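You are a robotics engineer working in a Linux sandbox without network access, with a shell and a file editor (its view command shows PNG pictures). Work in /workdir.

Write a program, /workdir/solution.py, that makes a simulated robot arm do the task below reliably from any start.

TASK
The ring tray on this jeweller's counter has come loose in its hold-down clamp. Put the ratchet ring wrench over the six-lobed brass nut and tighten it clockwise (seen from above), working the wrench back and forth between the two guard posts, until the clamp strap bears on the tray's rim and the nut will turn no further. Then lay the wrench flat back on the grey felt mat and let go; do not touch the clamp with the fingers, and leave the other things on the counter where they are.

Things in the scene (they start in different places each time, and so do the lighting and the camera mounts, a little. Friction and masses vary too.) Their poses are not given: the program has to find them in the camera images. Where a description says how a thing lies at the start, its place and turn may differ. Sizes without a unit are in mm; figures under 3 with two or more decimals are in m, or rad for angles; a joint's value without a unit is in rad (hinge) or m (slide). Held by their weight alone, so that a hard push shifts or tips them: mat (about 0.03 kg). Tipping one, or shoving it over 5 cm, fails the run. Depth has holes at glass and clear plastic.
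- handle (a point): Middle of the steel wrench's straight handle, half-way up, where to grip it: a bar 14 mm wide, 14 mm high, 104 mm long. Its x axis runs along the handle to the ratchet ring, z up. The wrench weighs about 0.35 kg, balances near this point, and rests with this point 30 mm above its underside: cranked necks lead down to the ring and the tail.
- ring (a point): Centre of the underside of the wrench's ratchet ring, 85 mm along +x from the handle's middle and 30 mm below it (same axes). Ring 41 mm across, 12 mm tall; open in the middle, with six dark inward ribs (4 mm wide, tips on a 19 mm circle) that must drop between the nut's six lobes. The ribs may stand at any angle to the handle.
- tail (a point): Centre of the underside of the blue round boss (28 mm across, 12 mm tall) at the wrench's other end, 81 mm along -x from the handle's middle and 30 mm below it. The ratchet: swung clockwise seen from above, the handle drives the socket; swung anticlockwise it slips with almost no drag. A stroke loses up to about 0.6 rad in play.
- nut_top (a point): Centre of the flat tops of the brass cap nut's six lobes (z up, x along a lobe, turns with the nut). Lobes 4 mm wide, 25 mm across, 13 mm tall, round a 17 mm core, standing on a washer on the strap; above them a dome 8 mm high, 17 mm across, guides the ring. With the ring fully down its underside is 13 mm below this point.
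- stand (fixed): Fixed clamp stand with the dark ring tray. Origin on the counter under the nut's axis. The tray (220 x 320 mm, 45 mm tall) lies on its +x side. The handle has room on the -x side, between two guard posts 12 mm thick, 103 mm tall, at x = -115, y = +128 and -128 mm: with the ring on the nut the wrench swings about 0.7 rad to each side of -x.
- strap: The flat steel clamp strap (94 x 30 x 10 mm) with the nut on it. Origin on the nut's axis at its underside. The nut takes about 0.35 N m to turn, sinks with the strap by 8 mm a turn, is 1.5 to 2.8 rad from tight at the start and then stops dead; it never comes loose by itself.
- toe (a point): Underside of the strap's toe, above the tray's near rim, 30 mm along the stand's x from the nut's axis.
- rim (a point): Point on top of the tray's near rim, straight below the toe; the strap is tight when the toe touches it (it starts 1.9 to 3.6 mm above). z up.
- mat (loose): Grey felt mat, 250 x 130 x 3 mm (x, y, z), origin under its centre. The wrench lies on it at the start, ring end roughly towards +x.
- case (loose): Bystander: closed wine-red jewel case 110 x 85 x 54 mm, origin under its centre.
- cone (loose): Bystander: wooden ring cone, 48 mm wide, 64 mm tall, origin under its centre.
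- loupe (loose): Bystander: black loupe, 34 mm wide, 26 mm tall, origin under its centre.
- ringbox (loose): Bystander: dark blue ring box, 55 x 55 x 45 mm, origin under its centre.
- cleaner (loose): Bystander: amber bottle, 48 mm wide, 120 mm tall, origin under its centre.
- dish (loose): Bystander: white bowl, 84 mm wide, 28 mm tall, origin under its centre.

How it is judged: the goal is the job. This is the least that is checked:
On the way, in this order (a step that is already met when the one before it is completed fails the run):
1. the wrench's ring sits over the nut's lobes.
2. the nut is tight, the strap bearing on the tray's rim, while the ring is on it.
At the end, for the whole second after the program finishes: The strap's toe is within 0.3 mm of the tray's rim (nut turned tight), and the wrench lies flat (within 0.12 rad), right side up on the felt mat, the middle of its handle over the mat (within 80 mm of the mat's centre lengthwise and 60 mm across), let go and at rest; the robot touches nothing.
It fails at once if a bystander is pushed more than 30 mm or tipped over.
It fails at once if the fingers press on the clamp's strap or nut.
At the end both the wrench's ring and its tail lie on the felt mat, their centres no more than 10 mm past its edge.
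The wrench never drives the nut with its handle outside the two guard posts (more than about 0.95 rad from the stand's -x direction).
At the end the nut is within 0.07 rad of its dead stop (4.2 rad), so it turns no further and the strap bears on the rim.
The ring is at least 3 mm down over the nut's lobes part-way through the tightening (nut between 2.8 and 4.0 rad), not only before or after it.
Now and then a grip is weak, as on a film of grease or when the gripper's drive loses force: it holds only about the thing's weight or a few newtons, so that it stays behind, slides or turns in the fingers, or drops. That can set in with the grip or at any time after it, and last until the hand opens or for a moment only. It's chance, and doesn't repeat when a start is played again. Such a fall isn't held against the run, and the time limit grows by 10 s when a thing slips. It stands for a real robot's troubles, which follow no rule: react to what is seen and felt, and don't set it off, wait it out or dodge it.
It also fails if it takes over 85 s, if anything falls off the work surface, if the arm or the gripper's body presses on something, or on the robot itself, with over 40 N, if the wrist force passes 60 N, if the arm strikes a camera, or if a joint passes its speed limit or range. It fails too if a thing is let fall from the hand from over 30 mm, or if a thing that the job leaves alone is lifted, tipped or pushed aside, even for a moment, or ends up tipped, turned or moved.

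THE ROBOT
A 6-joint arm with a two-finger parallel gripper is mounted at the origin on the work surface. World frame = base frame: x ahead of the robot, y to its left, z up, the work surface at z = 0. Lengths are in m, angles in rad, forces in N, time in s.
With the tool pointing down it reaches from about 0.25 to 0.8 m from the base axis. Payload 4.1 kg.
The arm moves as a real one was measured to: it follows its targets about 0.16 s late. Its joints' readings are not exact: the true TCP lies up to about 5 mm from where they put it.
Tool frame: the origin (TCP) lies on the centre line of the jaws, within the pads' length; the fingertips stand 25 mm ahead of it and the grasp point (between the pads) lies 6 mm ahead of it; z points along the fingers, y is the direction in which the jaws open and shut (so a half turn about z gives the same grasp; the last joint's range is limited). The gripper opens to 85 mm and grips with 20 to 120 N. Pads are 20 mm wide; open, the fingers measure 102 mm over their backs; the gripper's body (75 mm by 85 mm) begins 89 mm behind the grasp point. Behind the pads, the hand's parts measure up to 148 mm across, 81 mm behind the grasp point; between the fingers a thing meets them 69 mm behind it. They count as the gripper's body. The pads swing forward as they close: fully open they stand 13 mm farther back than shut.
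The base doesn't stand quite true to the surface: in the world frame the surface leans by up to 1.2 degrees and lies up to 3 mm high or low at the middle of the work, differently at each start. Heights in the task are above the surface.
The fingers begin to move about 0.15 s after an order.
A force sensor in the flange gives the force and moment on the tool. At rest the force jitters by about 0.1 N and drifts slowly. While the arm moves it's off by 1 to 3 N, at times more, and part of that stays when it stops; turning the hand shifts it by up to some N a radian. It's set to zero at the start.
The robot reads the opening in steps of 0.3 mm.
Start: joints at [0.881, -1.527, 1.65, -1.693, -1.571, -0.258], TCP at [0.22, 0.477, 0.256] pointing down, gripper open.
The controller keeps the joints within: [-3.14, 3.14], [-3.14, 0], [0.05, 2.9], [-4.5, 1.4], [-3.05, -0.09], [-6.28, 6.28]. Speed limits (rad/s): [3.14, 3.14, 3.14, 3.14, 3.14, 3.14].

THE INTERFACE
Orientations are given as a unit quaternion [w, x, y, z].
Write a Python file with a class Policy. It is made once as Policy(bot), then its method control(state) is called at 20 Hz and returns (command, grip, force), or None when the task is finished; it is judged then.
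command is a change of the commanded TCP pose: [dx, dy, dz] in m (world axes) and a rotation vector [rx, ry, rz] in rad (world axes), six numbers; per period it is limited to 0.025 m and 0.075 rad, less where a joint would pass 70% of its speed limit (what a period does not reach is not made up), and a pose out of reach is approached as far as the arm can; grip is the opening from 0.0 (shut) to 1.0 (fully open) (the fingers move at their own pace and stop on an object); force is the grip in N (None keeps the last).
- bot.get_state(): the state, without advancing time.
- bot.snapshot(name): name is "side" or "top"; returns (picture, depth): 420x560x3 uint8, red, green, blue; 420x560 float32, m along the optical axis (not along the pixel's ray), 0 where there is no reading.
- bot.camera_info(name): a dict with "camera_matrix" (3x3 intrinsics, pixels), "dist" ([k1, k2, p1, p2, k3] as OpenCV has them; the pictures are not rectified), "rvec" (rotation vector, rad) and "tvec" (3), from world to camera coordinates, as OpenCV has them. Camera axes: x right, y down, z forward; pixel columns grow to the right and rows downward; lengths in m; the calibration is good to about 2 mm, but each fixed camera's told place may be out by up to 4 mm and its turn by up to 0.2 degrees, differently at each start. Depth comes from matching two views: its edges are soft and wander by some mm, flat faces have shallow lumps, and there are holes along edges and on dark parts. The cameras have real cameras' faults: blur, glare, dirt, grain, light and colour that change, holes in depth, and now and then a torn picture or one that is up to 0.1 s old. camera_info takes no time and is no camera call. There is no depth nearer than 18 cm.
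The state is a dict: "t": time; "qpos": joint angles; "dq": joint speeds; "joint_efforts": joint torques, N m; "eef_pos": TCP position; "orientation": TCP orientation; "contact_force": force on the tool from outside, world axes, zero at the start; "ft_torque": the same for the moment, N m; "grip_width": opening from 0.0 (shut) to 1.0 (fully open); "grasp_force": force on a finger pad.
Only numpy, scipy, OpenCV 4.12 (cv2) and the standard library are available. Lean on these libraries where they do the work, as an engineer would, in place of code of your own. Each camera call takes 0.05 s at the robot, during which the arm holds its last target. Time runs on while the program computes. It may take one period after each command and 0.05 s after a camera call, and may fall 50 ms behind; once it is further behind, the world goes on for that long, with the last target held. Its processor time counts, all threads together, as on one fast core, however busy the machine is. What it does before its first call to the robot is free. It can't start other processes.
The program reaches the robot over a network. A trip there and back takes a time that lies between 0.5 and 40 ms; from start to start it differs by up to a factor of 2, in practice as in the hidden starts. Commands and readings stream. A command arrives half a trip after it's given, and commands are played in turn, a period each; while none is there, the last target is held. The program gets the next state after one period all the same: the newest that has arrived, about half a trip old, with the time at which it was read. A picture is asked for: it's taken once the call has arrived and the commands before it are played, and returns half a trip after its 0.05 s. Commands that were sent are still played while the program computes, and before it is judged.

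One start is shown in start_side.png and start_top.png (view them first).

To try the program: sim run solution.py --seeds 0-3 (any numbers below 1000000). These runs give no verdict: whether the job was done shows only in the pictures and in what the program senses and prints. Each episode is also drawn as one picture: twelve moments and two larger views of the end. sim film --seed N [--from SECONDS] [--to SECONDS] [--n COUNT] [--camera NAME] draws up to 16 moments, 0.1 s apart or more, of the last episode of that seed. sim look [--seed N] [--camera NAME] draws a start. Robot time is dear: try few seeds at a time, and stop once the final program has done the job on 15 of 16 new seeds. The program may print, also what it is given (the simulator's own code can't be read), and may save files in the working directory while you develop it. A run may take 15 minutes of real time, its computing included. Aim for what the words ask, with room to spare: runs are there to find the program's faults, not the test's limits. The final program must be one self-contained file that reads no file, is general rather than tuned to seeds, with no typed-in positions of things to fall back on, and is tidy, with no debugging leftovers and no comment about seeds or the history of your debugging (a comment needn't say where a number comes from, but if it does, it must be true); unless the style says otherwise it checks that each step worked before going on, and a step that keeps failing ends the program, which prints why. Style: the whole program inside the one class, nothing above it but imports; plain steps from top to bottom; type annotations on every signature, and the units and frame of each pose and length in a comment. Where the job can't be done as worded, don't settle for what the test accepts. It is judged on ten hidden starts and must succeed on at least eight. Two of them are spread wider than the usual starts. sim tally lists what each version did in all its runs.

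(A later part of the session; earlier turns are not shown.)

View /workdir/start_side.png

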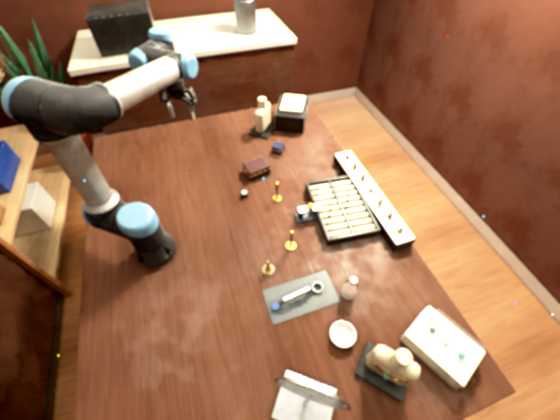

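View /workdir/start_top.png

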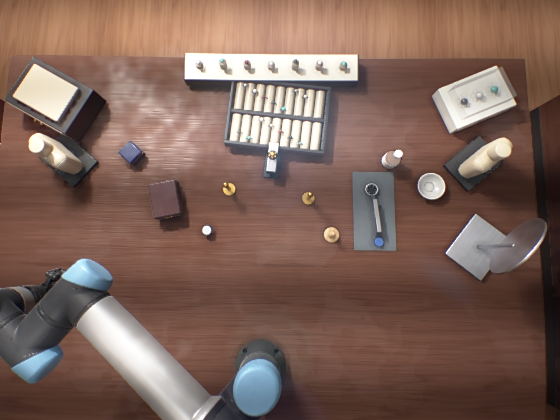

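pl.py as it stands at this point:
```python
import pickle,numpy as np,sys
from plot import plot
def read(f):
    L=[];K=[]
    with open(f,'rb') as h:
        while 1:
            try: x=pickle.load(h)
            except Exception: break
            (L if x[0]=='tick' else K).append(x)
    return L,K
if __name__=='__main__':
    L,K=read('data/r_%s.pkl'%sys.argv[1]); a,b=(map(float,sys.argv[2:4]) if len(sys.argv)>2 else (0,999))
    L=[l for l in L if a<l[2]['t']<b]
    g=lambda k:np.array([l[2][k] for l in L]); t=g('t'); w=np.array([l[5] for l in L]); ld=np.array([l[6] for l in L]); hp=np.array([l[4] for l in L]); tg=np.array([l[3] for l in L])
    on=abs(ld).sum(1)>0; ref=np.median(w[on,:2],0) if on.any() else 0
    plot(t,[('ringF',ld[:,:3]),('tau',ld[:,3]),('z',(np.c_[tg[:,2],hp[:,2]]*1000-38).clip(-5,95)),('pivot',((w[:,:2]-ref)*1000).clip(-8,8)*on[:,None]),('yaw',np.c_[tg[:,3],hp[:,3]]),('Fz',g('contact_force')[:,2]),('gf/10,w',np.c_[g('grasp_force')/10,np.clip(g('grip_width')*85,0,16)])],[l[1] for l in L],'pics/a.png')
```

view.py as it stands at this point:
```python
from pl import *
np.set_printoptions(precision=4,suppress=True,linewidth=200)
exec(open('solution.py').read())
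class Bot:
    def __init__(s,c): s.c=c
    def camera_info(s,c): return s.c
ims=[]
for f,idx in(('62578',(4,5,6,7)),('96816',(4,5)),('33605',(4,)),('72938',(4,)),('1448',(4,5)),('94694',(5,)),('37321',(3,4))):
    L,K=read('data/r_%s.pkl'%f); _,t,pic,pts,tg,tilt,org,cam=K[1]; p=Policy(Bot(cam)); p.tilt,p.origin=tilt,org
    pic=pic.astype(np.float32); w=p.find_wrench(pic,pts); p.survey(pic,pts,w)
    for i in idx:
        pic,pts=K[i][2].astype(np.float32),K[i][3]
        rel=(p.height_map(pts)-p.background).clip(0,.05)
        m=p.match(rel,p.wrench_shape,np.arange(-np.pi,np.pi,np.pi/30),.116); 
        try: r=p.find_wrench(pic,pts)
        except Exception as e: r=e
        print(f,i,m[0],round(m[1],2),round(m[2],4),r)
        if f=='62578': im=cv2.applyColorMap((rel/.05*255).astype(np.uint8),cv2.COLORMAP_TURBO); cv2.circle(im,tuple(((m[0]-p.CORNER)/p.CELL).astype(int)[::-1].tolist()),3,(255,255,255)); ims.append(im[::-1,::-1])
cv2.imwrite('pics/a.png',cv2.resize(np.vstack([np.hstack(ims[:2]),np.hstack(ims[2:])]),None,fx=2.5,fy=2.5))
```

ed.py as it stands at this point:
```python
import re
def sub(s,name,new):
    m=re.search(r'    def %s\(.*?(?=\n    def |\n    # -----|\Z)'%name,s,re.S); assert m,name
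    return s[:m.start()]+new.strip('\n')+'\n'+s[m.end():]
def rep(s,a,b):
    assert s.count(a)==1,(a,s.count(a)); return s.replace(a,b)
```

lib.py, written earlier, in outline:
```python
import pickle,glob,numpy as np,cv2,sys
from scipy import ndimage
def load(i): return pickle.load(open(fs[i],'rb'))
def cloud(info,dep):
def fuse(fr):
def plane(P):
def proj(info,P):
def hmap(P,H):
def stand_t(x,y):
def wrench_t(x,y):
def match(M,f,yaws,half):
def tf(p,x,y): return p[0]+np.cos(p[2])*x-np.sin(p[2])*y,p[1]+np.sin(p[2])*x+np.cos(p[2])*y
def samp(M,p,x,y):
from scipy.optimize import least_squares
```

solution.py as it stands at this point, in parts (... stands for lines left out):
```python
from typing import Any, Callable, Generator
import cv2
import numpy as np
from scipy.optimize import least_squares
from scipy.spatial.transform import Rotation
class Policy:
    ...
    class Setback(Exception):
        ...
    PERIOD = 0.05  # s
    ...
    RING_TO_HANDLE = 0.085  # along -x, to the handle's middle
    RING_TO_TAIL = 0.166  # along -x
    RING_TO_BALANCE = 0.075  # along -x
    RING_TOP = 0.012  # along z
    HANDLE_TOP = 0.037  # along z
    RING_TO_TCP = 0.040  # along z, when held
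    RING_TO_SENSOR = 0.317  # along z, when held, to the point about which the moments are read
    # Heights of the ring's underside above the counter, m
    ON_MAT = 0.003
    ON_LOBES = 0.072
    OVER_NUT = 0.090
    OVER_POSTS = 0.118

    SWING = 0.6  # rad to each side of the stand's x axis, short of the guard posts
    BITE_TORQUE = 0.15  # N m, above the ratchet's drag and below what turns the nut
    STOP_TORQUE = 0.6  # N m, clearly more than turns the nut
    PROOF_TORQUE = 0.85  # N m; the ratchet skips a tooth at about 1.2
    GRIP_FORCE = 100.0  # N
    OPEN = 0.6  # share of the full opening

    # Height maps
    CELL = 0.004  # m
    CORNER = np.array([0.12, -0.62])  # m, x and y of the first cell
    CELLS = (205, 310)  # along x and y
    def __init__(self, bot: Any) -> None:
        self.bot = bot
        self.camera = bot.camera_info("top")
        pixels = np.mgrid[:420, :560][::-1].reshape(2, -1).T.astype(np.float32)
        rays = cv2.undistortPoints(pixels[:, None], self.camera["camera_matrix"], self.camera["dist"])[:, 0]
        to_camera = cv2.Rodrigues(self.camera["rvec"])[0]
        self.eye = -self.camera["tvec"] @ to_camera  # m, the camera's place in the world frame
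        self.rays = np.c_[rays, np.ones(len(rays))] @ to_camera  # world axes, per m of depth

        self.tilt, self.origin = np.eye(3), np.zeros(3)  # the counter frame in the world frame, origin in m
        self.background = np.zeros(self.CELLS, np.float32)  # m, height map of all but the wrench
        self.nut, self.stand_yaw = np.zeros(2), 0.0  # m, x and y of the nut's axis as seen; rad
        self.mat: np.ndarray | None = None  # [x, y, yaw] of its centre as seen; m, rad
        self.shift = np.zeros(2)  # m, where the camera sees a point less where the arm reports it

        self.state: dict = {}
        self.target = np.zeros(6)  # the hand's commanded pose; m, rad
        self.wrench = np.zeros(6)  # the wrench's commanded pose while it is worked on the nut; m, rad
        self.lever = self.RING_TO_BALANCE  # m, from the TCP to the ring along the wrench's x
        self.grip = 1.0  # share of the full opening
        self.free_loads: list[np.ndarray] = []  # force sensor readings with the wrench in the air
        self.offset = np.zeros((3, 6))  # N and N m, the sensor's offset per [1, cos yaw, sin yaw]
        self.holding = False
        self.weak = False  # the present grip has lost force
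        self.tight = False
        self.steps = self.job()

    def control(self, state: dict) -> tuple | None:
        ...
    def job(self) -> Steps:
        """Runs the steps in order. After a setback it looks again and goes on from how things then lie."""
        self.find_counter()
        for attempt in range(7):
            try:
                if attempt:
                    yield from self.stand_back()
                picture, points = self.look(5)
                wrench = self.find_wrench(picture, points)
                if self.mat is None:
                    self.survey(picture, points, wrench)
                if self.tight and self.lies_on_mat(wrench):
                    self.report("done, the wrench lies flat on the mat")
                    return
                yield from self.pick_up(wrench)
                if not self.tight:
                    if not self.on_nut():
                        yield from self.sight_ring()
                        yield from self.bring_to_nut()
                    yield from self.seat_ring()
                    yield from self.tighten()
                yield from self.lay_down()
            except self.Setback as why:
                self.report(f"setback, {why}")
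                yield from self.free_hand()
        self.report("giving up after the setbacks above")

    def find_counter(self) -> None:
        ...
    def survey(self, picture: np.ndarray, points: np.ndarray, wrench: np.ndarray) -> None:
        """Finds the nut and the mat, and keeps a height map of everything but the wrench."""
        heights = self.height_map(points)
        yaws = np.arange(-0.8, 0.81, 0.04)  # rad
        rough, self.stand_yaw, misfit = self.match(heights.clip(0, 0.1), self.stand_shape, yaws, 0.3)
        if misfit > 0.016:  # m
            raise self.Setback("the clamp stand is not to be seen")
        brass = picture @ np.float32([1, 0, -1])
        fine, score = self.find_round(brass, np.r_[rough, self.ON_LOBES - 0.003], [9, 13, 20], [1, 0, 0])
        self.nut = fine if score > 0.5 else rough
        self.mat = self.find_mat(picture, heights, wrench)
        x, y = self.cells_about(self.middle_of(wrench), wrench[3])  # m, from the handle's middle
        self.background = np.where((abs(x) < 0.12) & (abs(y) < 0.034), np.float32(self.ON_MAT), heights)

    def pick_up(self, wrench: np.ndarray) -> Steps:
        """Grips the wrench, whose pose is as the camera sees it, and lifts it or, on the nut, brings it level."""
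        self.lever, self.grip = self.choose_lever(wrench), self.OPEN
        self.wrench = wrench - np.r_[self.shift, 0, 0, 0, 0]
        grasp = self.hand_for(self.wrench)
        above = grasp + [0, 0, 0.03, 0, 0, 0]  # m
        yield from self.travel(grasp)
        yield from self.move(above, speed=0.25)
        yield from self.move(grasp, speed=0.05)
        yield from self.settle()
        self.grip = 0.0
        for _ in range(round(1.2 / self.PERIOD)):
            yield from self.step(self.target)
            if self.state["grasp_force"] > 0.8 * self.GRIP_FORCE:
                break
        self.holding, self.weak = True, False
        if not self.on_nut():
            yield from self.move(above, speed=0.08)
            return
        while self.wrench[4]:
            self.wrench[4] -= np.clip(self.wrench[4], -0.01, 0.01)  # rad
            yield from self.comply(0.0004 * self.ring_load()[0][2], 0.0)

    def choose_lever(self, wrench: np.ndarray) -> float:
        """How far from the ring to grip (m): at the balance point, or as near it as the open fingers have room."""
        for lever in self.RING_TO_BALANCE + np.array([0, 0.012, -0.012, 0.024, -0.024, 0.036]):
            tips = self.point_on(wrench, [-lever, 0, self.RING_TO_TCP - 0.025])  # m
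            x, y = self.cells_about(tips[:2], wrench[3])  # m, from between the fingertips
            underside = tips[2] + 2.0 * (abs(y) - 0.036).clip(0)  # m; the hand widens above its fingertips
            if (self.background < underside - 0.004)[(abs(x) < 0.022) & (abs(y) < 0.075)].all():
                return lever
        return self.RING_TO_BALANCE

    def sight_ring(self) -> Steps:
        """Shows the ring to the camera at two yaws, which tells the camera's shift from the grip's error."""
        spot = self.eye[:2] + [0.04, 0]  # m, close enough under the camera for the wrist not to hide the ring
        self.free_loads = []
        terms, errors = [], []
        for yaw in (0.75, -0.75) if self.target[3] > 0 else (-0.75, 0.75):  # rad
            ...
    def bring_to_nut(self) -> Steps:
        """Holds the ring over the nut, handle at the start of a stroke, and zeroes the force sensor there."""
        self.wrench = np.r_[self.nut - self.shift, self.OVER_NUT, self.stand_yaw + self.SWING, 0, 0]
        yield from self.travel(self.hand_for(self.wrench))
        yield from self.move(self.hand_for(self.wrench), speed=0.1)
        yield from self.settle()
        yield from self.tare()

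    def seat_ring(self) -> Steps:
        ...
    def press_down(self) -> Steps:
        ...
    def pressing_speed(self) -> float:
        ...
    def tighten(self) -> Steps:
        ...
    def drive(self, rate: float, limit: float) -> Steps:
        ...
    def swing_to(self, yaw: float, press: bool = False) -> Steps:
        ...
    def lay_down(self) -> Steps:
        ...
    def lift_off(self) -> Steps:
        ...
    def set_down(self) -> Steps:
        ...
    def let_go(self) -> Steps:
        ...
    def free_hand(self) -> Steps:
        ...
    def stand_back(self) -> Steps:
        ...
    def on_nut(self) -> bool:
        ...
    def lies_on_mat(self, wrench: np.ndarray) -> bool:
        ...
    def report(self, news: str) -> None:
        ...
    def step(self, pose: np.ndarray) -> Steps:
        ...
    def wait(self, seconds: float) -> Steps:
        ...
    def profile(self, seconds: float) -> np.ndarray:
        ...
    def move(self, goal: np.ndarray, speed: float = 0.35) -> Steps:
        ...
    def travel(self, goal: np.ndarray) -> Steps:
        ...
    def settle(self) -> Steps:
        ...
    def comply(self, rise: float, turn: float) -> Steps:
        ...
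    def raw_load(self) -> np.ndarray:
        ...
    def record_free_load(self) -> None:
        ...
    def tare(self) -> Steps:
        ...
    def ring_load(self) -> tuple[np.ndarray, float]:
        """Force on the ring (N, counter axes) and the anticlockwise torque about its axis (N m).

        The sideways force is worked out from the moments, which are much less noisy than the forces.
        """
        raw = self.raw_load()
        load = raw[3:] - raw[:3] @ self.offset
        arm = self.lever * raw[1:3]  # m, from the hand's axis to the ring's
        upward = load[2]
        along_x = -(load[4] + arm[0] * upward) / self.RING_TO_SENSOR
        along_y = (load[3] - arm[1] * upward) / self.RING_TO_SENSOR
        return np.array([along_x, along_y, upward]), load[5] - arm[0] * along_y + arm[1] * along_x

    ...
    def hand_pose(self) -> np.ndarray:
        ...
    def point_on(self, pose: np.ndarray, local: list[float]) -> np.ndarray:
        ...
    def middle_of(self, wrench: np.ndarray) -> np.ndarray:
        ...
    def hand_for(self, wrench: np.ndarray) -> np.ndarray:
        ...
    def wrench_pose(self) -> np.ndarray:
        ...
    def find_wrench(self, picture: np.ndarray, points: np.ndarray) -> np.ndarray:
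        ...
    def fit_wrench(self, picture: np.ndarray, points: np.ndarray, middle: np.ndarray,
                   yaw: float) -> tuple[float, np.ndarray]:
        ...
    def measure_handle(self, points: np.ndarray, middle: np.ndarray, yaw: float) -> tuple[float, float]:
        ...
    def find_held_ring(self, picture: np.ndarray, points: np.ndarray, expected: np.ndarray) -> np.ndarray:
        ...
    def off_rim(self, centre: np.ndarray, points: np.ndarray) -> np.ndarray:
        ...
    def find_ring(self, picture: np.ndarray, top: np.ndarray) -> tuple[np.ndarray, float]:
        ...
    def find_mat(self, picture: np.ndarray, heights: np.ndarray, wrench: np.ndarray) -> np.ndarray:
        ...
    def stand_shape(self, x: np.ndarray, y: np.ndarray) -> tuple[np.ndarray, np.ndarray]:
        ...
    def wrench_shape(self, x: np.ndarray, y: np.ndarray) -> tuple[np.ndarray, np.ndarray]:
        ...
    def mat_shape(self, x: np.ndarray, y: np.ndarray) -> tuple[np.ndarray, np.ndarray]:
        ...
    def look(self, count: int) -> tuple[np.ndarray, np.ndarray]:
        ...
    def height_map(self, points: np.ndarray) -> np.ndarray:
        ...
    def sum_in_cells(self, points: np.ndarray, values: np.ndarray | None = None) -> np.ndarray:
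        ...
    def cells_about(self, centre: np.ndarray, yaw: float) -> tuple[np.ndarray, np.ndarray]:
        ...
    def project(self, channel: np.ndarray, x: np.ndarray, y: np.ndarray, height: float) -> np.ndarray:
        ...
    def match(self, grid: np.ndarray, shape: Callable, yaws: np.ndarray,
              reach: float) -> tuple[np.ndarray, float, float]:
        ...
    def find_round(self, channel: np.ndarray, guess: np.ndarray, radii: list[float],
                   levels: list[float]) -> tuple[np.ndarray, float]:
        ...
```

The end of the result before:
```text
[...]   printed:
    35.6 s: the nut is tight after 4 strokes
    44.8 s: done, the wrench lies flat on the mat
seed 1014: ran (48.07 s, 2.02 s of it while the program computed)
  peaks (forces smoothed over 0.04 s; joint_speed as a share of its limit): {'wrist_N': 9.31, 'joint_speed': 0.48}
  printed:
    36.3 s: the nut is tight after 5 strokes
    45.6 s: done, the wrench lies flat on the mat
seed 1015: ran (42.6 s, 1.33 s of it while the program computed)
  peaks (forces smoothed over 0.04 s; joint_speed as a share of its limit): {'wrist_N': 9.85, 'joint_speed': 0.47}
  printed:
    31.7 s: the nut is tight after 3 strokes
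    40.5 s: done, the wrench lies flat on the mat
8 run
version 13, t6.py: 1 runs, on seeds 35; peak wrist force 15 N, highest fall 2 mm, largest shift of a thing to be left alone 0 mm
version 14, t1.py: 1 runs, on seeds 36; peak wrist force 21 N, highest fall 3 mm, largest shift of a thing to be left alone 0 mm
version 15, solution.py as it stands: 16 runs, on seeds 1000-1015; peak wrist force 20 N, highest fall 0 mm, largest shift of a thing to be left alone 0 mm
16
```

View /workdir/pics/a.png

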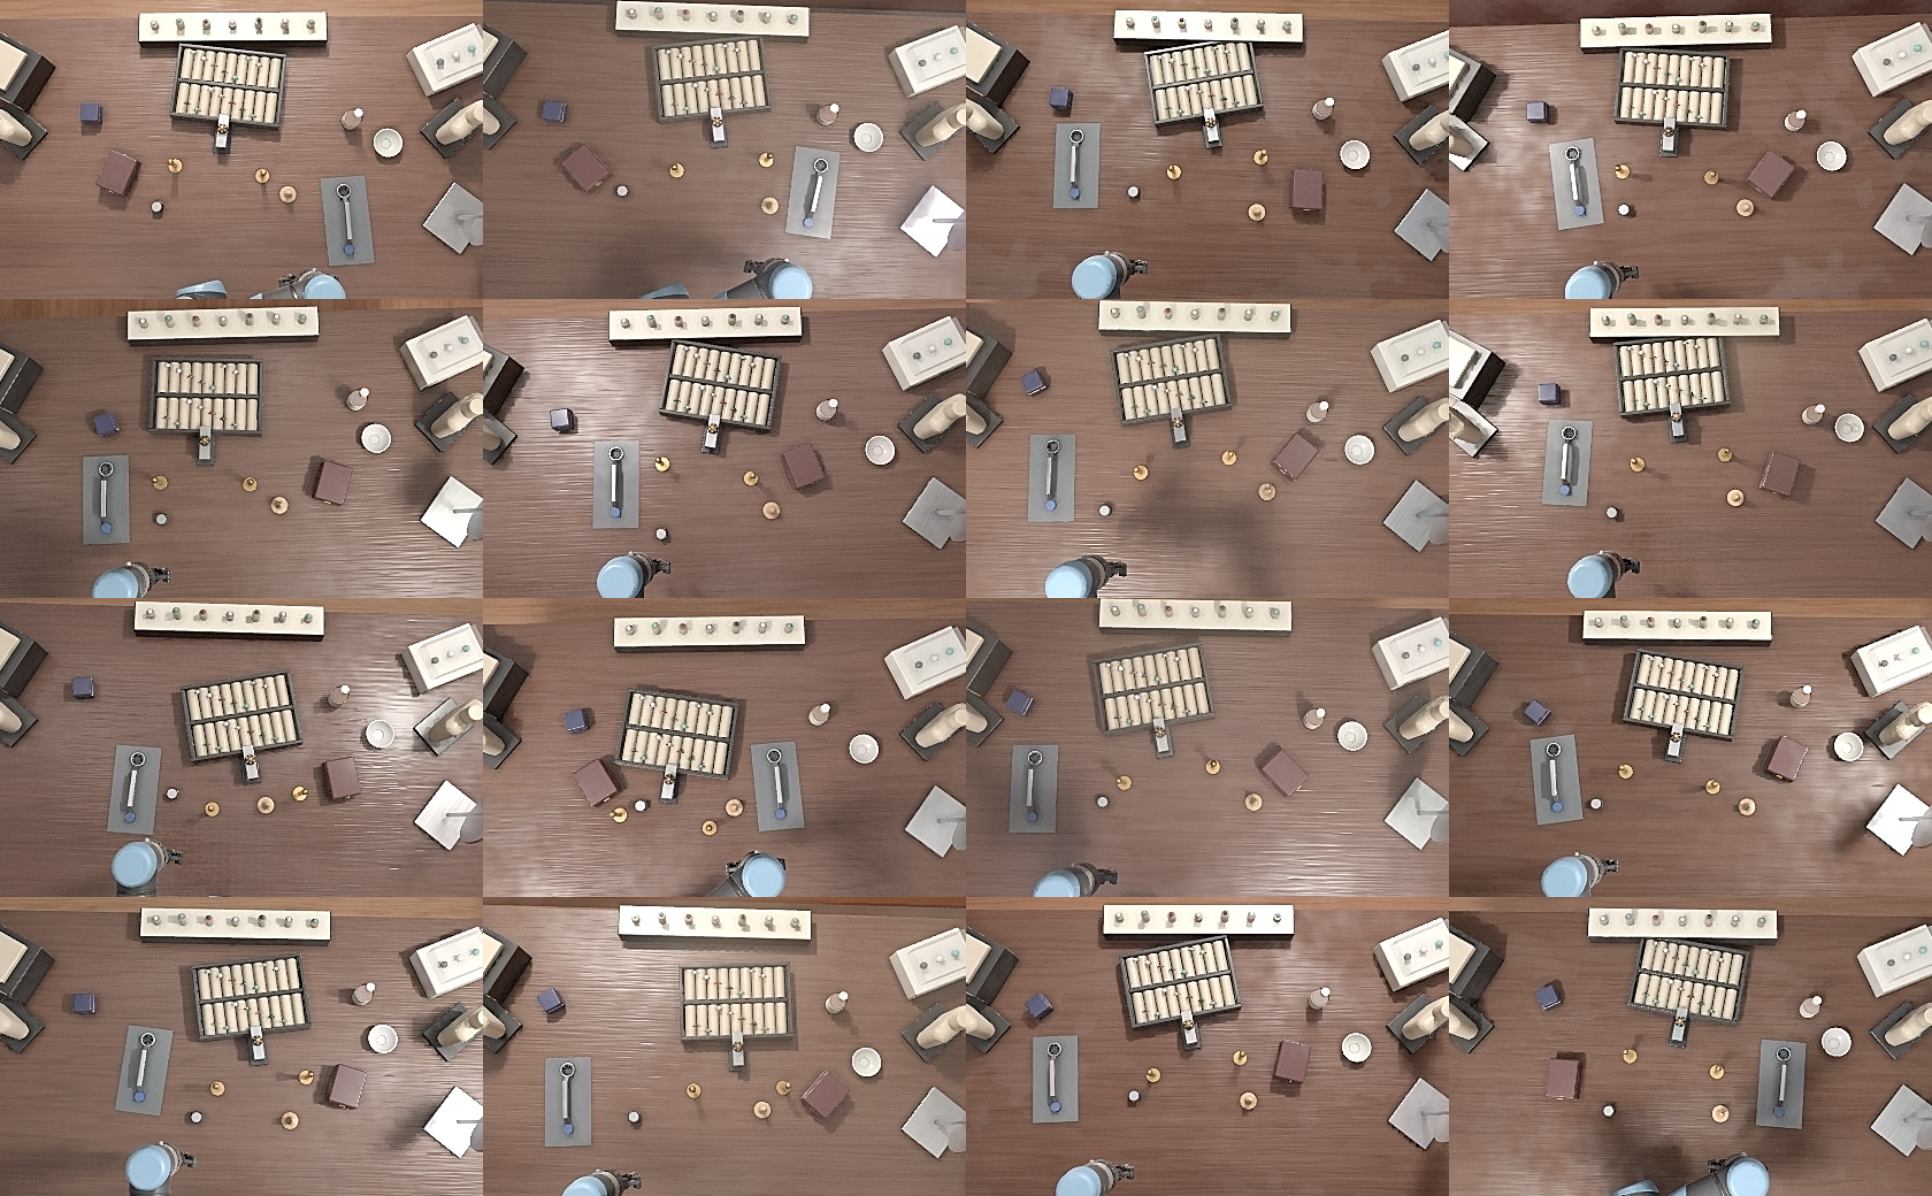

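```bash
cd /workdir; cat > view.py <<'E'
from pl import read
import glob, lib
from scipy import ndimage
exec(open('solution.py').read())
np.set_printoptions(precision=3,suppress=True,linewidth=200)
class Bot:
    def __init__(s,c): s.c=c
    def camera_info(s,c): return s.c
seen=set(); out=[]
def go(name,p,pts):
    H=p.height_map(pts); r,sy,_=p.match(H.clip(0,.1),p.stand_shape,np.arange(-.32,.33,.04),.3)
    k=(round(r[0],2),round(r[1],2),round(sy,1))
    if k in seen: return
    seen.add(k); x,y=p.cells_about(r,sy)
    lab,n=ndimage.label((H>.022)&(x<0)&(np.hypot(x,y)<.35))
    for i in range(1,n+1):
        m=lab==i
        if 4<=m.sum()<40 and .035<H[m].max()<.07:
            j=np.unravel_index((H*m).argmax(),H.shape); print(name,'r %.3f ang %.2f h %.3f n %d'%(np.hypot(x[j],y[j]),np.arctan2(-y[j],-x[j]),H[j],m.sum()),p.CORNER+np.array(j)*p.CELL,r,round(sy,2))
for f in glob.glob('data/r_*.pkl'):
    L,K=read(f); k=K[1] if abs(K[0][6]).sum()==0 and K[1][1]<.5 else None
    if k is None: continue
    p=Policy(Bot(k[7])); p.tilt,p.origin=k[5],k[6]; go(f,p,k[3])
for i in range(12):
    d=lib.load(i); b=Bot(d['top_info']); it=iter(d['top']); b.snapshot=lambda c:next(it); p=Policy(b); p.state=d['state']; p.find_counter(); go(i,p,p.look(5)[1])
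E
python3 view.py
```

```text
data/r_96816.pkl r 0.220 ang 0.36 h 0.054 n 17 [ 0.34  -0.172] [ 0.552 -0.112] -0.08
data/r_1448.pkl r 0.246 ang 0.73 h 0.052 n 19 [ 0.34  -0.168] [ 0.536 -0.02 ] -0.08
data/r_1448.pkl r 0.349 ang -1.21 h 0.041 n 12 [0.44  0.316] [ 0.536 -0.02 ] -0.08
data/r_72938.pkl r 0.252 ang 0.76 h 0.056 n 20 [ 0.388 -0.208] [ 0.564 -0.028] 0.04
data/r_51947.pkl r 0.286 ang 0.71 h 0.051 n 19 [ 0.408 -0.152] [0.64  0.016] -0.08
data/r_94694.pkl r 0.277 ang 0.50 h 0.054 n 22 [ 0.384 -0.14 ] [ 0.632 -0.016] -0.04
data/r_94694.pkl r 0.332 ang 1.02 h 0.038 n 38 [ 0.448 -0.292] [ 0.632 -0.016] -0.04
data/r_33605.pkl r 0.248 ang 0.95 h 0.050 n 16 [ 0.396 -0.216] [ 0.524 -0.004] 0.08
data/r_77396.pkl r 0.269 ang 0.72 h 0.052 n 19 [ 0.36  -0.208] [ 0.548 -0.016] 0.08
data/r_720.pkl r 0.318 ang 1.03 h 0.052 n 19 [ 0.336 -0.22 ] [0.5   0.052] -0.0
data/r_80415.pkl r 0.339 ang 0.73 h 0.038 n 22 [ 0.428 -0.28 ] [ 0.64  -0.016] 0.16
data/r_80415.pkl r 0.255 ang 0.46 h 0.051 n 19 [ 0.432 -0.164] [ 0.64  -0.016] 0.16
data/r_80415.pkl r 0.349 ang -1.38 h 0.050 n 6 [0.52  0.312] [ 0.64  -0.016] 0.16
data/r_37321.pkl r 0.322 ang 1.02 h 0.051 n 18 [ 0.412 -0.232] [0.612 0.02 ] -0.12
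data/r_38004.pkl r 0.252 ang 0.88 h 0.054 n 18 [ 0.392 -0.14 ] [0.56  0.048] -0.04
data/r_94101.pkl r 0.188 ang 0.42 h 0.051 n 23 [ 0.42  -0.148] [ 0.592 -0.072] -0.0
data/r_3199.pkl r 0.294 ang 0.86 h 0.057 n 18 [ 0.428 -0.18 ] [0.628 0.036] -0.04
data/r_3199.pkl r 0.304 ang -1.57 h 0.048 n 18 [0.64 0.34] [0.628 0.036] -0.04
data/r_62578.pkl r 0.257 ang 0.96 h 0.050 n 18 [ 0.356 -0.228] [ 0.512 -0.024] -0.04
data/r_58347.pkl r 0.320 ang 0.85 h 0.053 n 20 [ 0.368 -0.212] [0.58  0.028] -0.0
0 r 0.303 ang 0.90 h 0.056 n 18 [ 0.312 -0.172] [0.536 0.032] -0.16
1 r 0.336 ang 0.60 h 0.058 n 23 [ 0.288 -0.112] [0.572 0.068] -0.04
2 r 0.283 ang 0.58 h 0.055 n 16 [ 0.288 -0.064] [0.524 0.092] -0.0
3 r 0.298 ang 0.99 h 0.053 n 20 [ 0.416 -0.2  ] [0.528 0.076] 0.2
4 r 0.276 ang 0.75 h 0.055 n 21 [ 0.4   -0.144] [0.636 0.   ] -0.2
5 r 0.292 ang 0.91 h 0.054 n 21 [ 0.364 -0.16 ] [0.524 0.084] 0.08
6 r 0.334 ang 0.94 h 0.056 n 18 [ 0.388 -0.212] [0.616 0.032] -0.12
6 r 0.348 ang -1.49 h 0.048 n 33 [0.628 0.38 ] [0.616 0.032] -0.12
7 r 0.208 ang 0.44 h 0.053 n 22 [ 0.352 -0.144] [ 0.532 -0.04 ] 0.08
8 r 0.281 ang 0.45 h 0.053 n 22 [ 0.388 -0.148] [ 0.636 -0.016] 0.04
9 r 0.286 ang 0.74 h 0.053 n 19 [ 0.36  -0.128] [0.564 0.072] 0.04
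10 r 0.226 ang 0.40 h 0.054 n 19 [ 0.352 -0.168] [ 0.548 -0.056] 0.12
11 r 0.257 ang 1.12 h 0.057 n 17 [ 0.344 -0.176] [0.484 0.04 ] -0.12
```

```bash
cd /workdir; cat > e1.py <<'E'
from ed import *
s=open('solution.py').read()
s=rep(s,"    BITE_TORQUE =","    TAIL_UP = 0.06  # rad of pitch, within the ring's play on the nut; lifts the tail by 10 mm\n    BITE_TORQUE =")
s=rep(s,"        self.mat: np.ndarray","        self.work_pitch = 0.0  # rad, the wrench's pitch on the nut\n        self.mat: np.ndarray")
s=rep(s,'''"""Finds the nut and the mat, and keeps a height map of everything but the wrench."""''','''"""Finds the nut and the mat, maps everything but the wrench, and checks the tail's room to swing."""''')
s=rep(s,'''np.float32(self.ON_MAT), heights)
''','''np.float32(self.ON_MAT), heights)
        x, y = self.cells_about(self.nut, self.stand_yaw)  # m, stand frame
        under_tail = (abs(np.hypot(x, y) - self.RING_TO_TAIL) < 0.035) & (abs(np.arctan2(y, -x)) < self.SWING + 0.12)
        if self.background[under_tail].max() > 0.04:  # m; a pointed thing is taller than the depth shows
            self.work_pitch = self.TAIL_UP
''')
s=rep(s,"and lifts it or, on the nut, brings it level.","and lifts it or, on the nut, rights it.")
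s=rep(s,'''        while self.wrench[4]:
            self.wrench[4] -= np.clip(self.wrench[4], -0.01, 0.01)  # rad
''','''        while abs(self.work_pitch - self.wrench[4]) > 1e-6:
            self.wrench[4] += np.clip(self.work_pitch - self.wrench[4], -0.01, 0.01)  # rad
''')
s=rep(s,"self.OVER_NUT, self.stand_yaw + self.SWING, 0, 0]","self.OVER_NUT, self.stand_yaw + self.SWING, self.work_pitch, 0]")
s=rep(s,"np.array([0, 0.012, -0.012, 0.024, -0.024, 0.036])","np.arange(0, 0.05, 0.012)")
s=rep(s,"at the balance point, or as near it as the open fingers have room.","at the balance point, or farther back if the fingers lack room there.")
s=rep(s,"        arm = self.lever * raw[1:3]  # m, from the hand's axis to the ring's\n","        arm = (self.lever - self.RING_TO_SENSOR * np.sin(self.target[4])) * raw[1:3]  # m, x and y from sensor to ring\n")
open('solution.py','w').write(s)
E
python3 e1.py; awk 'length>120' solution.py
cat > force.py <<'E'

_B3=Policy
class Policy(_B3):
    def survey(s,*a):
        super().survey(*a); print('pitch chosen',s.work_pitch); s.work_pitch=s.TAIL_UP
E
. ./mk.sh; cat solution.py dbg.py force.py > t.py; sim run t.py --seeds 22,1008
mk t1.py tighten 5.2 9 0.19; cat force.py >> t1.py; sim run t1.py --seeds 36; sim tally | tail -3; python3 pl.py 94101 12 60
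```

View /workdir/pics/a.png

```text
seed 22: ran (39.9 s, 1.46 s of it while the program computed)
  peaks (forces smoothed over 0.04 s; joint_speed as a share of its limit): {'wrist_N': 9.11, 'joint_speed': 0.48}
  printed:
    log /workdir/data/r_94101.pkl
    pitch chosen 0.06
    28.9 s: the nut is tight after 3 strokes
    37.9 s: done, the wrench lies flat on the mat
seed 1008: ran (45.16 s, 1.72 s of it while the program computed)
  peaks (forces smoothed over 0.04 s; joint_speed as a share of its limit): {'wrist_N': 16.71, 'joint_speed': 0.48}
  printed:
    log /workdir/data/r_94139.pkl
    pitch chosen 0.06
    35.1 s: the nut is tight after 5 strokes
    43.2 s: done, the wrench lies flat on the mat
seed 22 drawn, picture: /workdir/pics/film_56_22.png
seed 1008 drawn, picture: /workdir/pics/film_56_1008.png
2 run
seed 36: ran (55.67 s, 2.93 s of it while the program computed)
  peaks (forces smoothed over 0.04 s; joint_speed as a share of its limit): {'wrist_N': 20.64, 'joint_speed': 0.47}
  printed:
    log /workdir/data/r_62578.pkl
    pitch chosen 0.0
    25.8 s: setback, the grip has gone weak
    44.2 s: the nut is tight after 2 strokes
    53.5 s: done, the wrench lies flat on the mat
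seed 36 drawn, picture: /workdir/pics/film_57_36.png
1 run
version 16, t.py: 2 runs, on seeds 22,1008; peak wrist force 17 N, highest fall 0 mm, largest shift of a thing to be left alone 0 mm
version 17, t1.py: 1 runs, on seeds 36; peak wrist force 21 N, highest fall 4 mm, largest shift of a thing to be left alone 0 mm
The program as it stands hasn't run.
```

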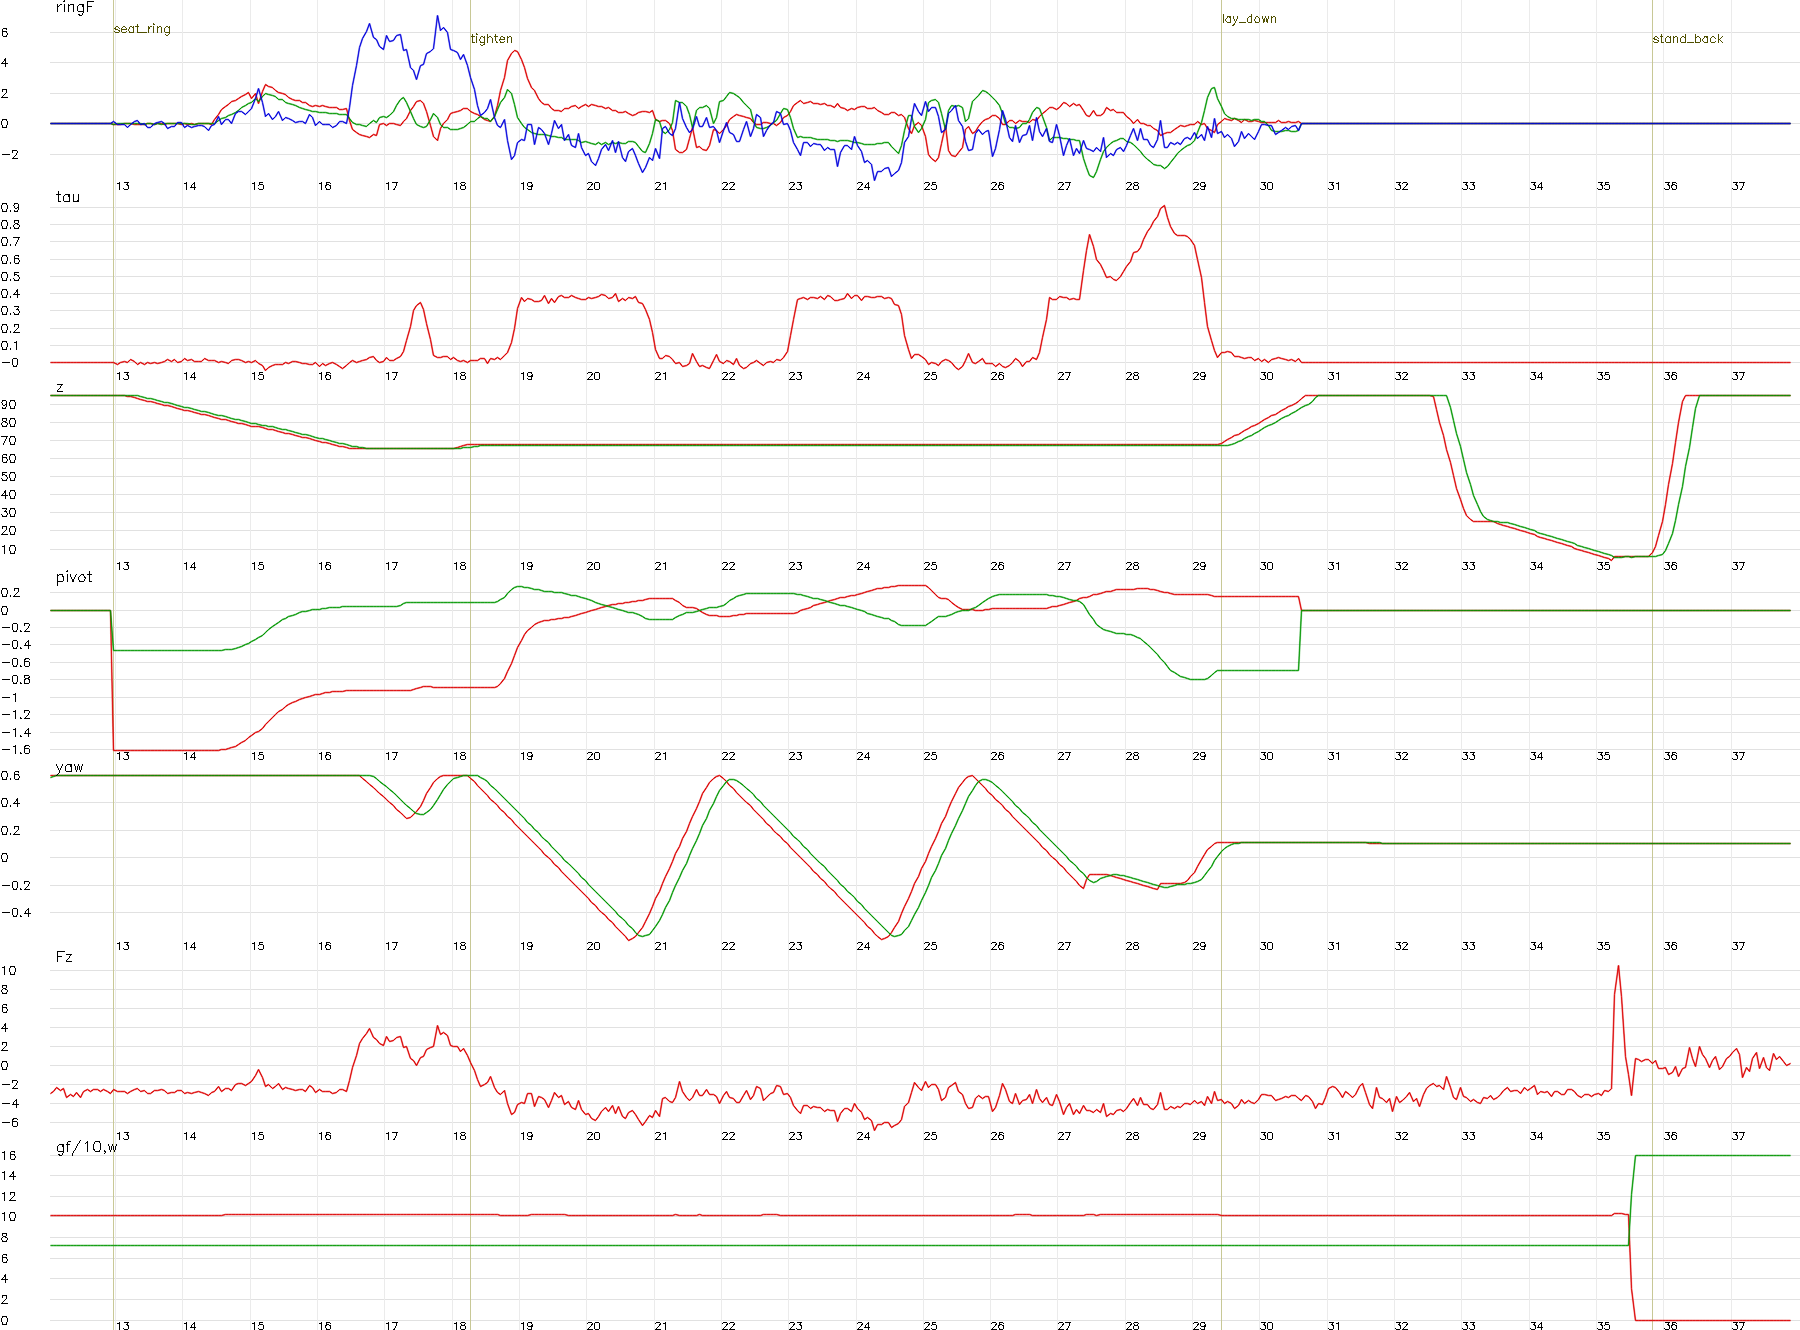

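```bash
cd /workdir; sim run solution.py --seeds 2000-2007 > f1.txt; sim run solution.py --seeds 2008-2015 > f2.txt; cat f1.txt f2.txt | grep -v -E "drawn|printed"; sim tally | tail -1; python3 - <<'E'
import cv2,glob,numpy as np
fs=sorted(glob.glob('pics/film_*_20[01][0-9].png'),key=lambda f:f[-8:]); print(len(fs))
ims=[cv2.resize(cv2.imread(f)[760:1020,90:510],None,fx=1.15,fy=1.15) for f in fs]
cv2.imwrite('pics/a.png',np.vstack([np.hstack(ims[i:i+4]) for i in range(0,16,4)]))
E
```

View /workdir/pics/a.png

```text
seed 2000: ran (46.4 s, 1.39 s of it while the program computed)
  peaks (forces smoothed over 0.04 s; joint_speed as a share of its limit): {'wrist_N': 15.41, 'joint_speed': 0.49}
    35.2 s: the nut is tight after 4 strokes
    44.2 s: done, the wrench lies flat on the mat
seed 2001: ran (47.75 s, 1.16 s of it while the program computed)
  peaks (forces smoothed over 0.04 s; joint_speed as a share of its limit): {'wrist_N': 16.1, 'joint_speed': 0.52}
    36.9 s: the nut is tight after 5 strokes
    45.7 s: done, the wrench lies flat on the mat
seed 2002: ran (46.36 s, 1.85 s of it while the program computed)
  peaks (forces smoothed over 0.04 s; joint_speed as a share of its limit): {'wrist_N': 10.03, 'joint_speed': 0.47}
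    35.3 s: the nut is tight after 4 strokes
    44.2 s: done, the wrench lies flat on the mat
seed 2003: ran (39.13 s, 1.32 s of it while the program computed)
  peaks (forces smoothed over 0.04 s; joint_speed as a share of its limit): {'wrist_N': 11.49, 'joint_speed': 0.48}
    28.4 s: the nut is tight after 3 strokes
    37.0 s: done, the wrench lies flat on the mat
seed 2004: ran (43.43 s, 1.81 s of it while the program computed)
  peaks (forces smoothed over 0.04 s; joint_speed as a share of its limit): {'wrist_N': 19.9, 'joint_speed': 0.48}
    32.7 s: the nut is tight after 3 strokes
    41.2 s: done, the wrench lies flat on the mat
seed 2005: ran (49.08 s, 1.76 s of it while the program computed)
  peaks (forces smoothed over 0.04 s; joint_speed as a share of its limit): {'wrist_N': 11.61, 'joint_speed': 0.47}
    38.1 s: the nut is tight after 5 strokes
    46.9 s: done, the wrench lies flat on the mat
seed 2006: ran (43.78 s, 1.88 s of it while the program computed)
  peaks (forces smoothed over 0.04 s; joint_speed as a share of its limit): {'wrist_N': 10.39, 'joint_speed': 0.47}
    32.2 s: the nut is tight after 4 strokes
    41.3 s: done, the wrench lies flat on the mat
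seed 2007: ran (45.18 s, 1.93 s of it while the program computed)
  peaks (forces smoothed over 0.04 s; joint_speed as a share of its limit): {'wrist_N': 8.27, 'joint_speed': 0.47}
    33.8 s: the nut is tight after 4 strokes
    43.1 s: done, the wrench lies flat on the mat
8 run
seed 2008: ran (39.2 s, 1.78 s of it while the program computed)
  peaks (forces smoothed over 0.04 s; joint_speed as a share of its limit): {'wrist_N': 11.03, 'joint_speed': 0.45}
    28.2 s: the nut is tight after 3 strokes
    37.0 s: done, the wrench lies flat on the mat
seed 2009: ran (38.72 s, 1.56 s of it while the program computed)
  peaks (forces smoothed over 0.04 s; joint_speed as a share of its limit): {'wrist_N': 8.96, 'joint_speed': 0.55}
    27.4 s: the nut is tight after 2 strokes
    36.7 s: done, the wrench lies flat on the mat
seed 2010: ran (50.37 s, 1.58 s of it while the program computed)
  peaks (forces smoothed over 0.04 s; joint_speed as a share of its limit): {'wrist_N': 8.0, 'joint_speed': 0.53}
    39.3 s: the nut is tight after 5 strokes
    48.2 s: done, the wrench lies flat on the mat
seed 2011: ran (50.05 s, 1.46 s of it while the program computed)
  peaks (forces smoothed over 0.04 s; joint_speed as a share of its limit): {'wrist_N': 13.89, 'joint_speed': 0.45}
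    38.9 s: the nut is tight after 5 strokes
    48.0 s: done, the wrench lies flat on the mat
seed 2012: ran (43.58 s, 1.62 s of it while the program computed)
  peaks (forces smoothed over 0.04 s; joint_speed as a share of its limit): {'wrist_N': 10.33, 'joint_speed': 0.48}
    32.3 s: the nut is tight after 3 strokes
    41.4 s: done, the wrench lies flat on the mat
seed 2013: ran (44.18 s, 1.93 s of it while the program computed)
  peaks (forces smoothed over 0.04 s; joint_speed as a share of its limit): {'wrist_N': 7.55, 'joint_speed': 0.48}
    33.0 s: the nut is tight after 3 strokes
    42.0 s: done, the wrench lies flat on the mat
seed 2014: ran (45.61 s, 1.51 s of it while the program computed)
  peaks (forces smoothed over 0.04 s; joint_speed as a share of its limit): {'wrist_N': 8.03, 'joint_speed': 0.51}
    34.4 s: the nut is tight after 4 strokes
    43.5 s: done, the wrench lies flat on the mat
seed 2015: ran (45.09 s, 1.85 s of it while the program computed)
  peaks (forces smoothed over 0.04 s; joint_speed as a share of its limit): {'wrist_N': 12.68, 'joint_speed': 0.47}
    34.3 s: the nut is tight after 4 strokes
    43.0 s: done, the wrench lies flat on the mat
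8 run
version 18, solution.py as it stands: 16 runs, on seeds 2000-2015; peak wrist force 20 N, highest fall 0 mm, largest shift of a thing to be left alone 0 mm
16
```

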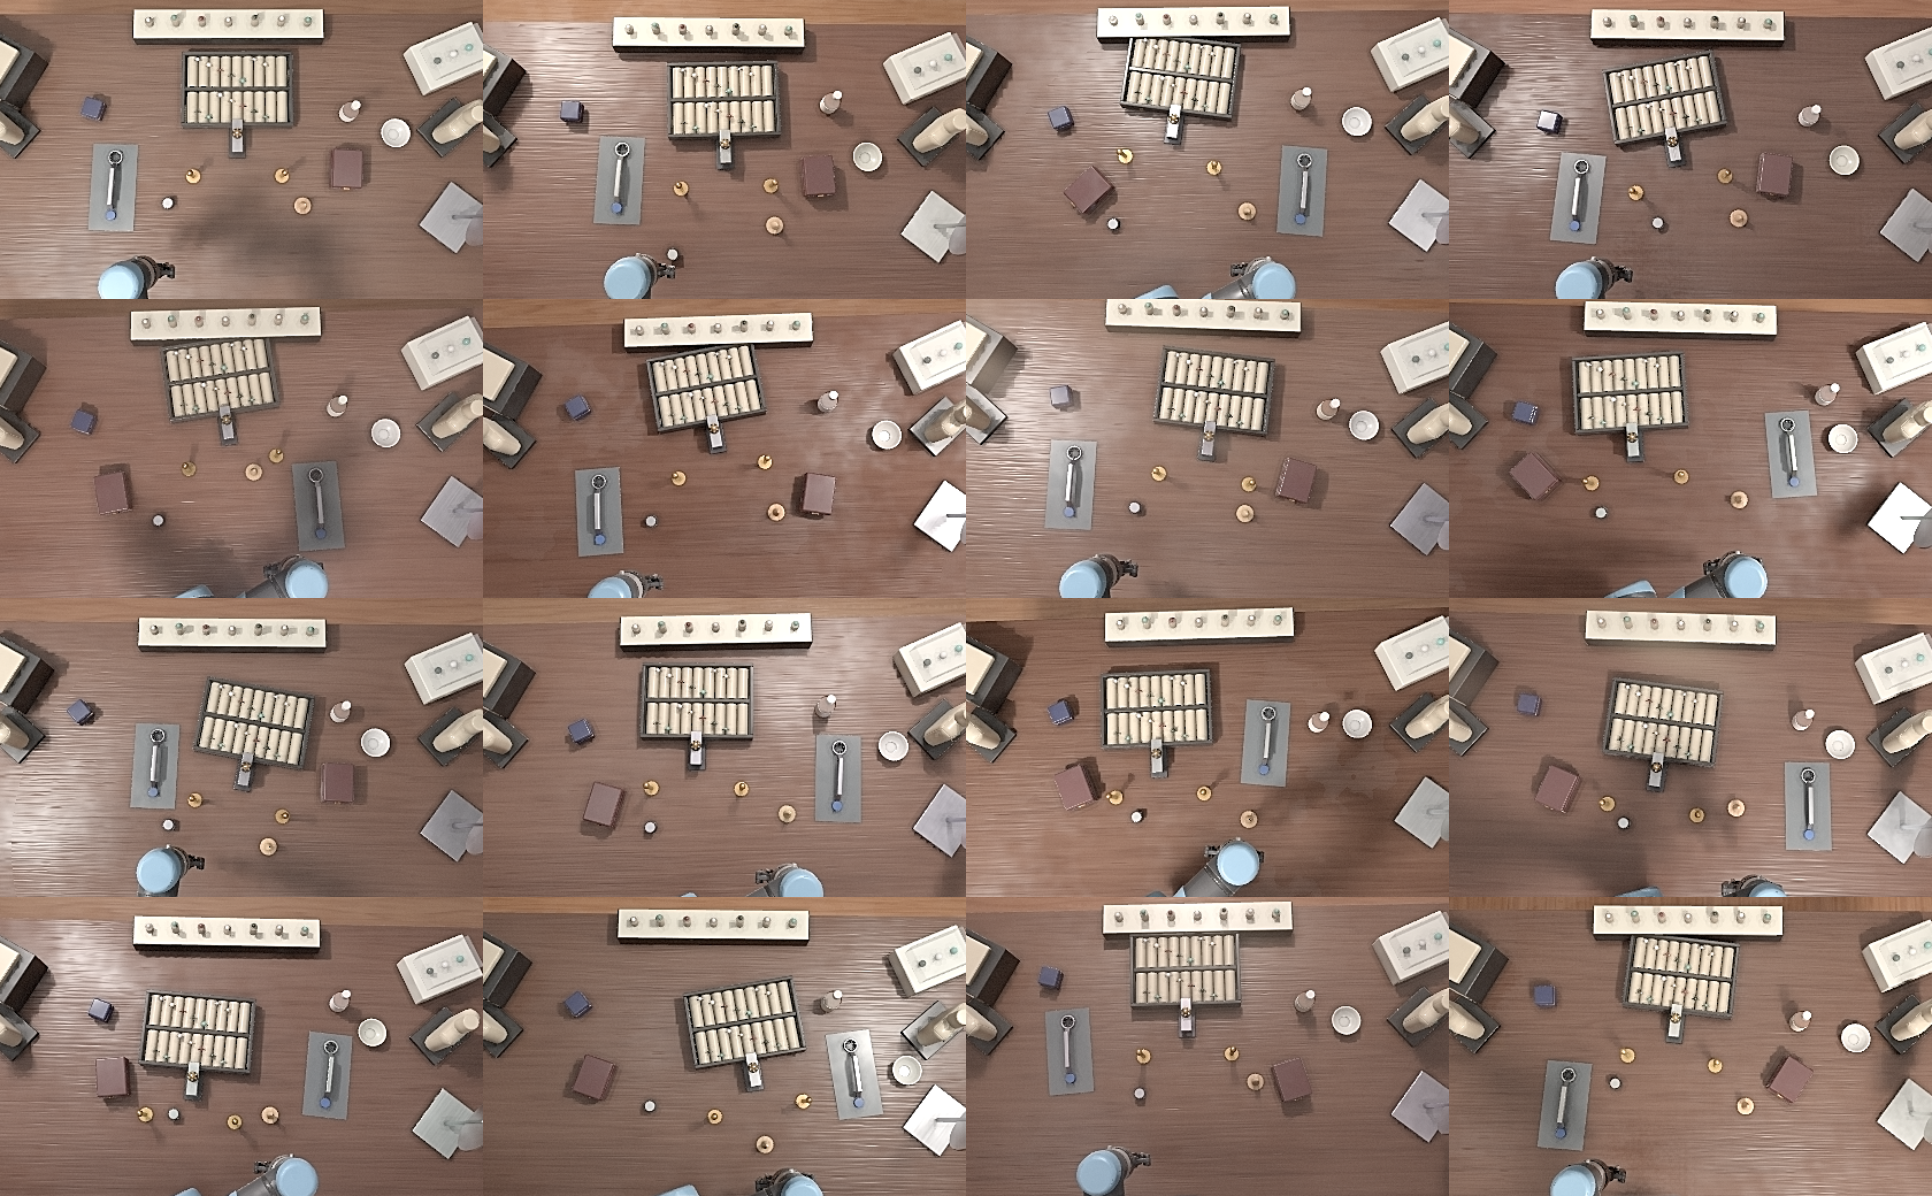

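```bash
cd /workdir; cat > mock.py <<'E'
from lib import *
exec(open('solution.py').read())
for i in (0,3,8):
    d=load(i)
    class Bot:
        n=0
        def camera_info(s,c): return d['top_info']
        def snapshot(s,c): s.n+=1; return d['top'][s.n%8]
    p=Policy(Bot()); st=dict(d['state']); q=[(st['eef_pos'],Rotation.from_quat(st['orientation'],scalar_first=True))]*4
    w=1.; held=0; grips=0; seq=[]; zs=[]
    for k in range(500):
        c,g,f=p.control(st); q.append((q[-1][0]+c[:3],Rotation.from_rotvec(c[3:])*q[-1][1])); pos,R=q[-4]
        w=max(w+np.clip(g-w,-.085,.085),.1); held=held+1 if w<=.1 else 0; grips+=held==1
        gf=0 if not held else 22 if grips==1 and held>5 else 101
        st=dict(st,t=k*.05,eef_pos=pos,orientation=R.as_quat(scalar_first=True),grip_width=w,grasp_force=gf)
        names=[];x=p.steps.gi_yieldfrom
        while x is not None: names.append(x.gi_code.co_name); x=x.gi_yieldfrom
        n='/'.join(names[:2]) if names[0]=='free_hand' else names[0]
        if n.startswith('free'): zs.append(p.wrench_pose()[2])
        if not seq or seq[-1]!=n: seq.append(n)
        if n=='sight_ring': break
    print(seq,'ring height in recovery',np.round([min(zs),max(zs)],4))
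E
python3 mock.py; grep -n -i -E "seed|debug|note|open\(|lambda" solution.py; python3 - <<'E'
import ast
t=ast.parse(open('/workdir/solution.py').read()); print([type(n).__name__ for n in t.body])
print([f.name for f in ast.walk(t) if isinstance(f,ast.FunctionDef) and (f.returns is None or any(a.annotation is None for a in f.args.args[1:]))])
E
mkdir -p dev; mv t*.py e1.py ed.py exp.py grab.py view.py off.py lib.py pl.py plot.py looks.py dbg.py inj.py force.py mock.py mk.sh *.txt coarse.pkl dev/; ls; sim tally | tail -1
```

```text
4.8 s: setback, the grip has gone weak
['pick_up', 'free_hand/set_down', 'stand_back', 'pick_up', 'sight_ring'] ring height in recovery [-0.005   0.0124]
4.1 s: setback, the grip has gone weak
['pick_up', 'free_hand/set_down', 'stand_back', 'pick_up', 'sight_ring'] ring height in recovery [-0.005   0.0124]
4.9 s: setback, the grip has gone weak
['pick_up', 'free_hand/set_down', 'stand_back', 'pick_up', 'sight_ring'] ring height in recovery [-0.005   0.0124]
['ImportFrom', 'Import', 'Import', 'ImportFrom', 'ImportFrom', 'ClassDef']
[]
data
dev
pics
solution.py
start_side.png
start_top.png
version 18, solution.py as it stands: 16 runs, on seeds 2000-2015; peak wrist force 20 N, highest fall 0 mm, largest shift of a thing to be left alone 0 mm
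```

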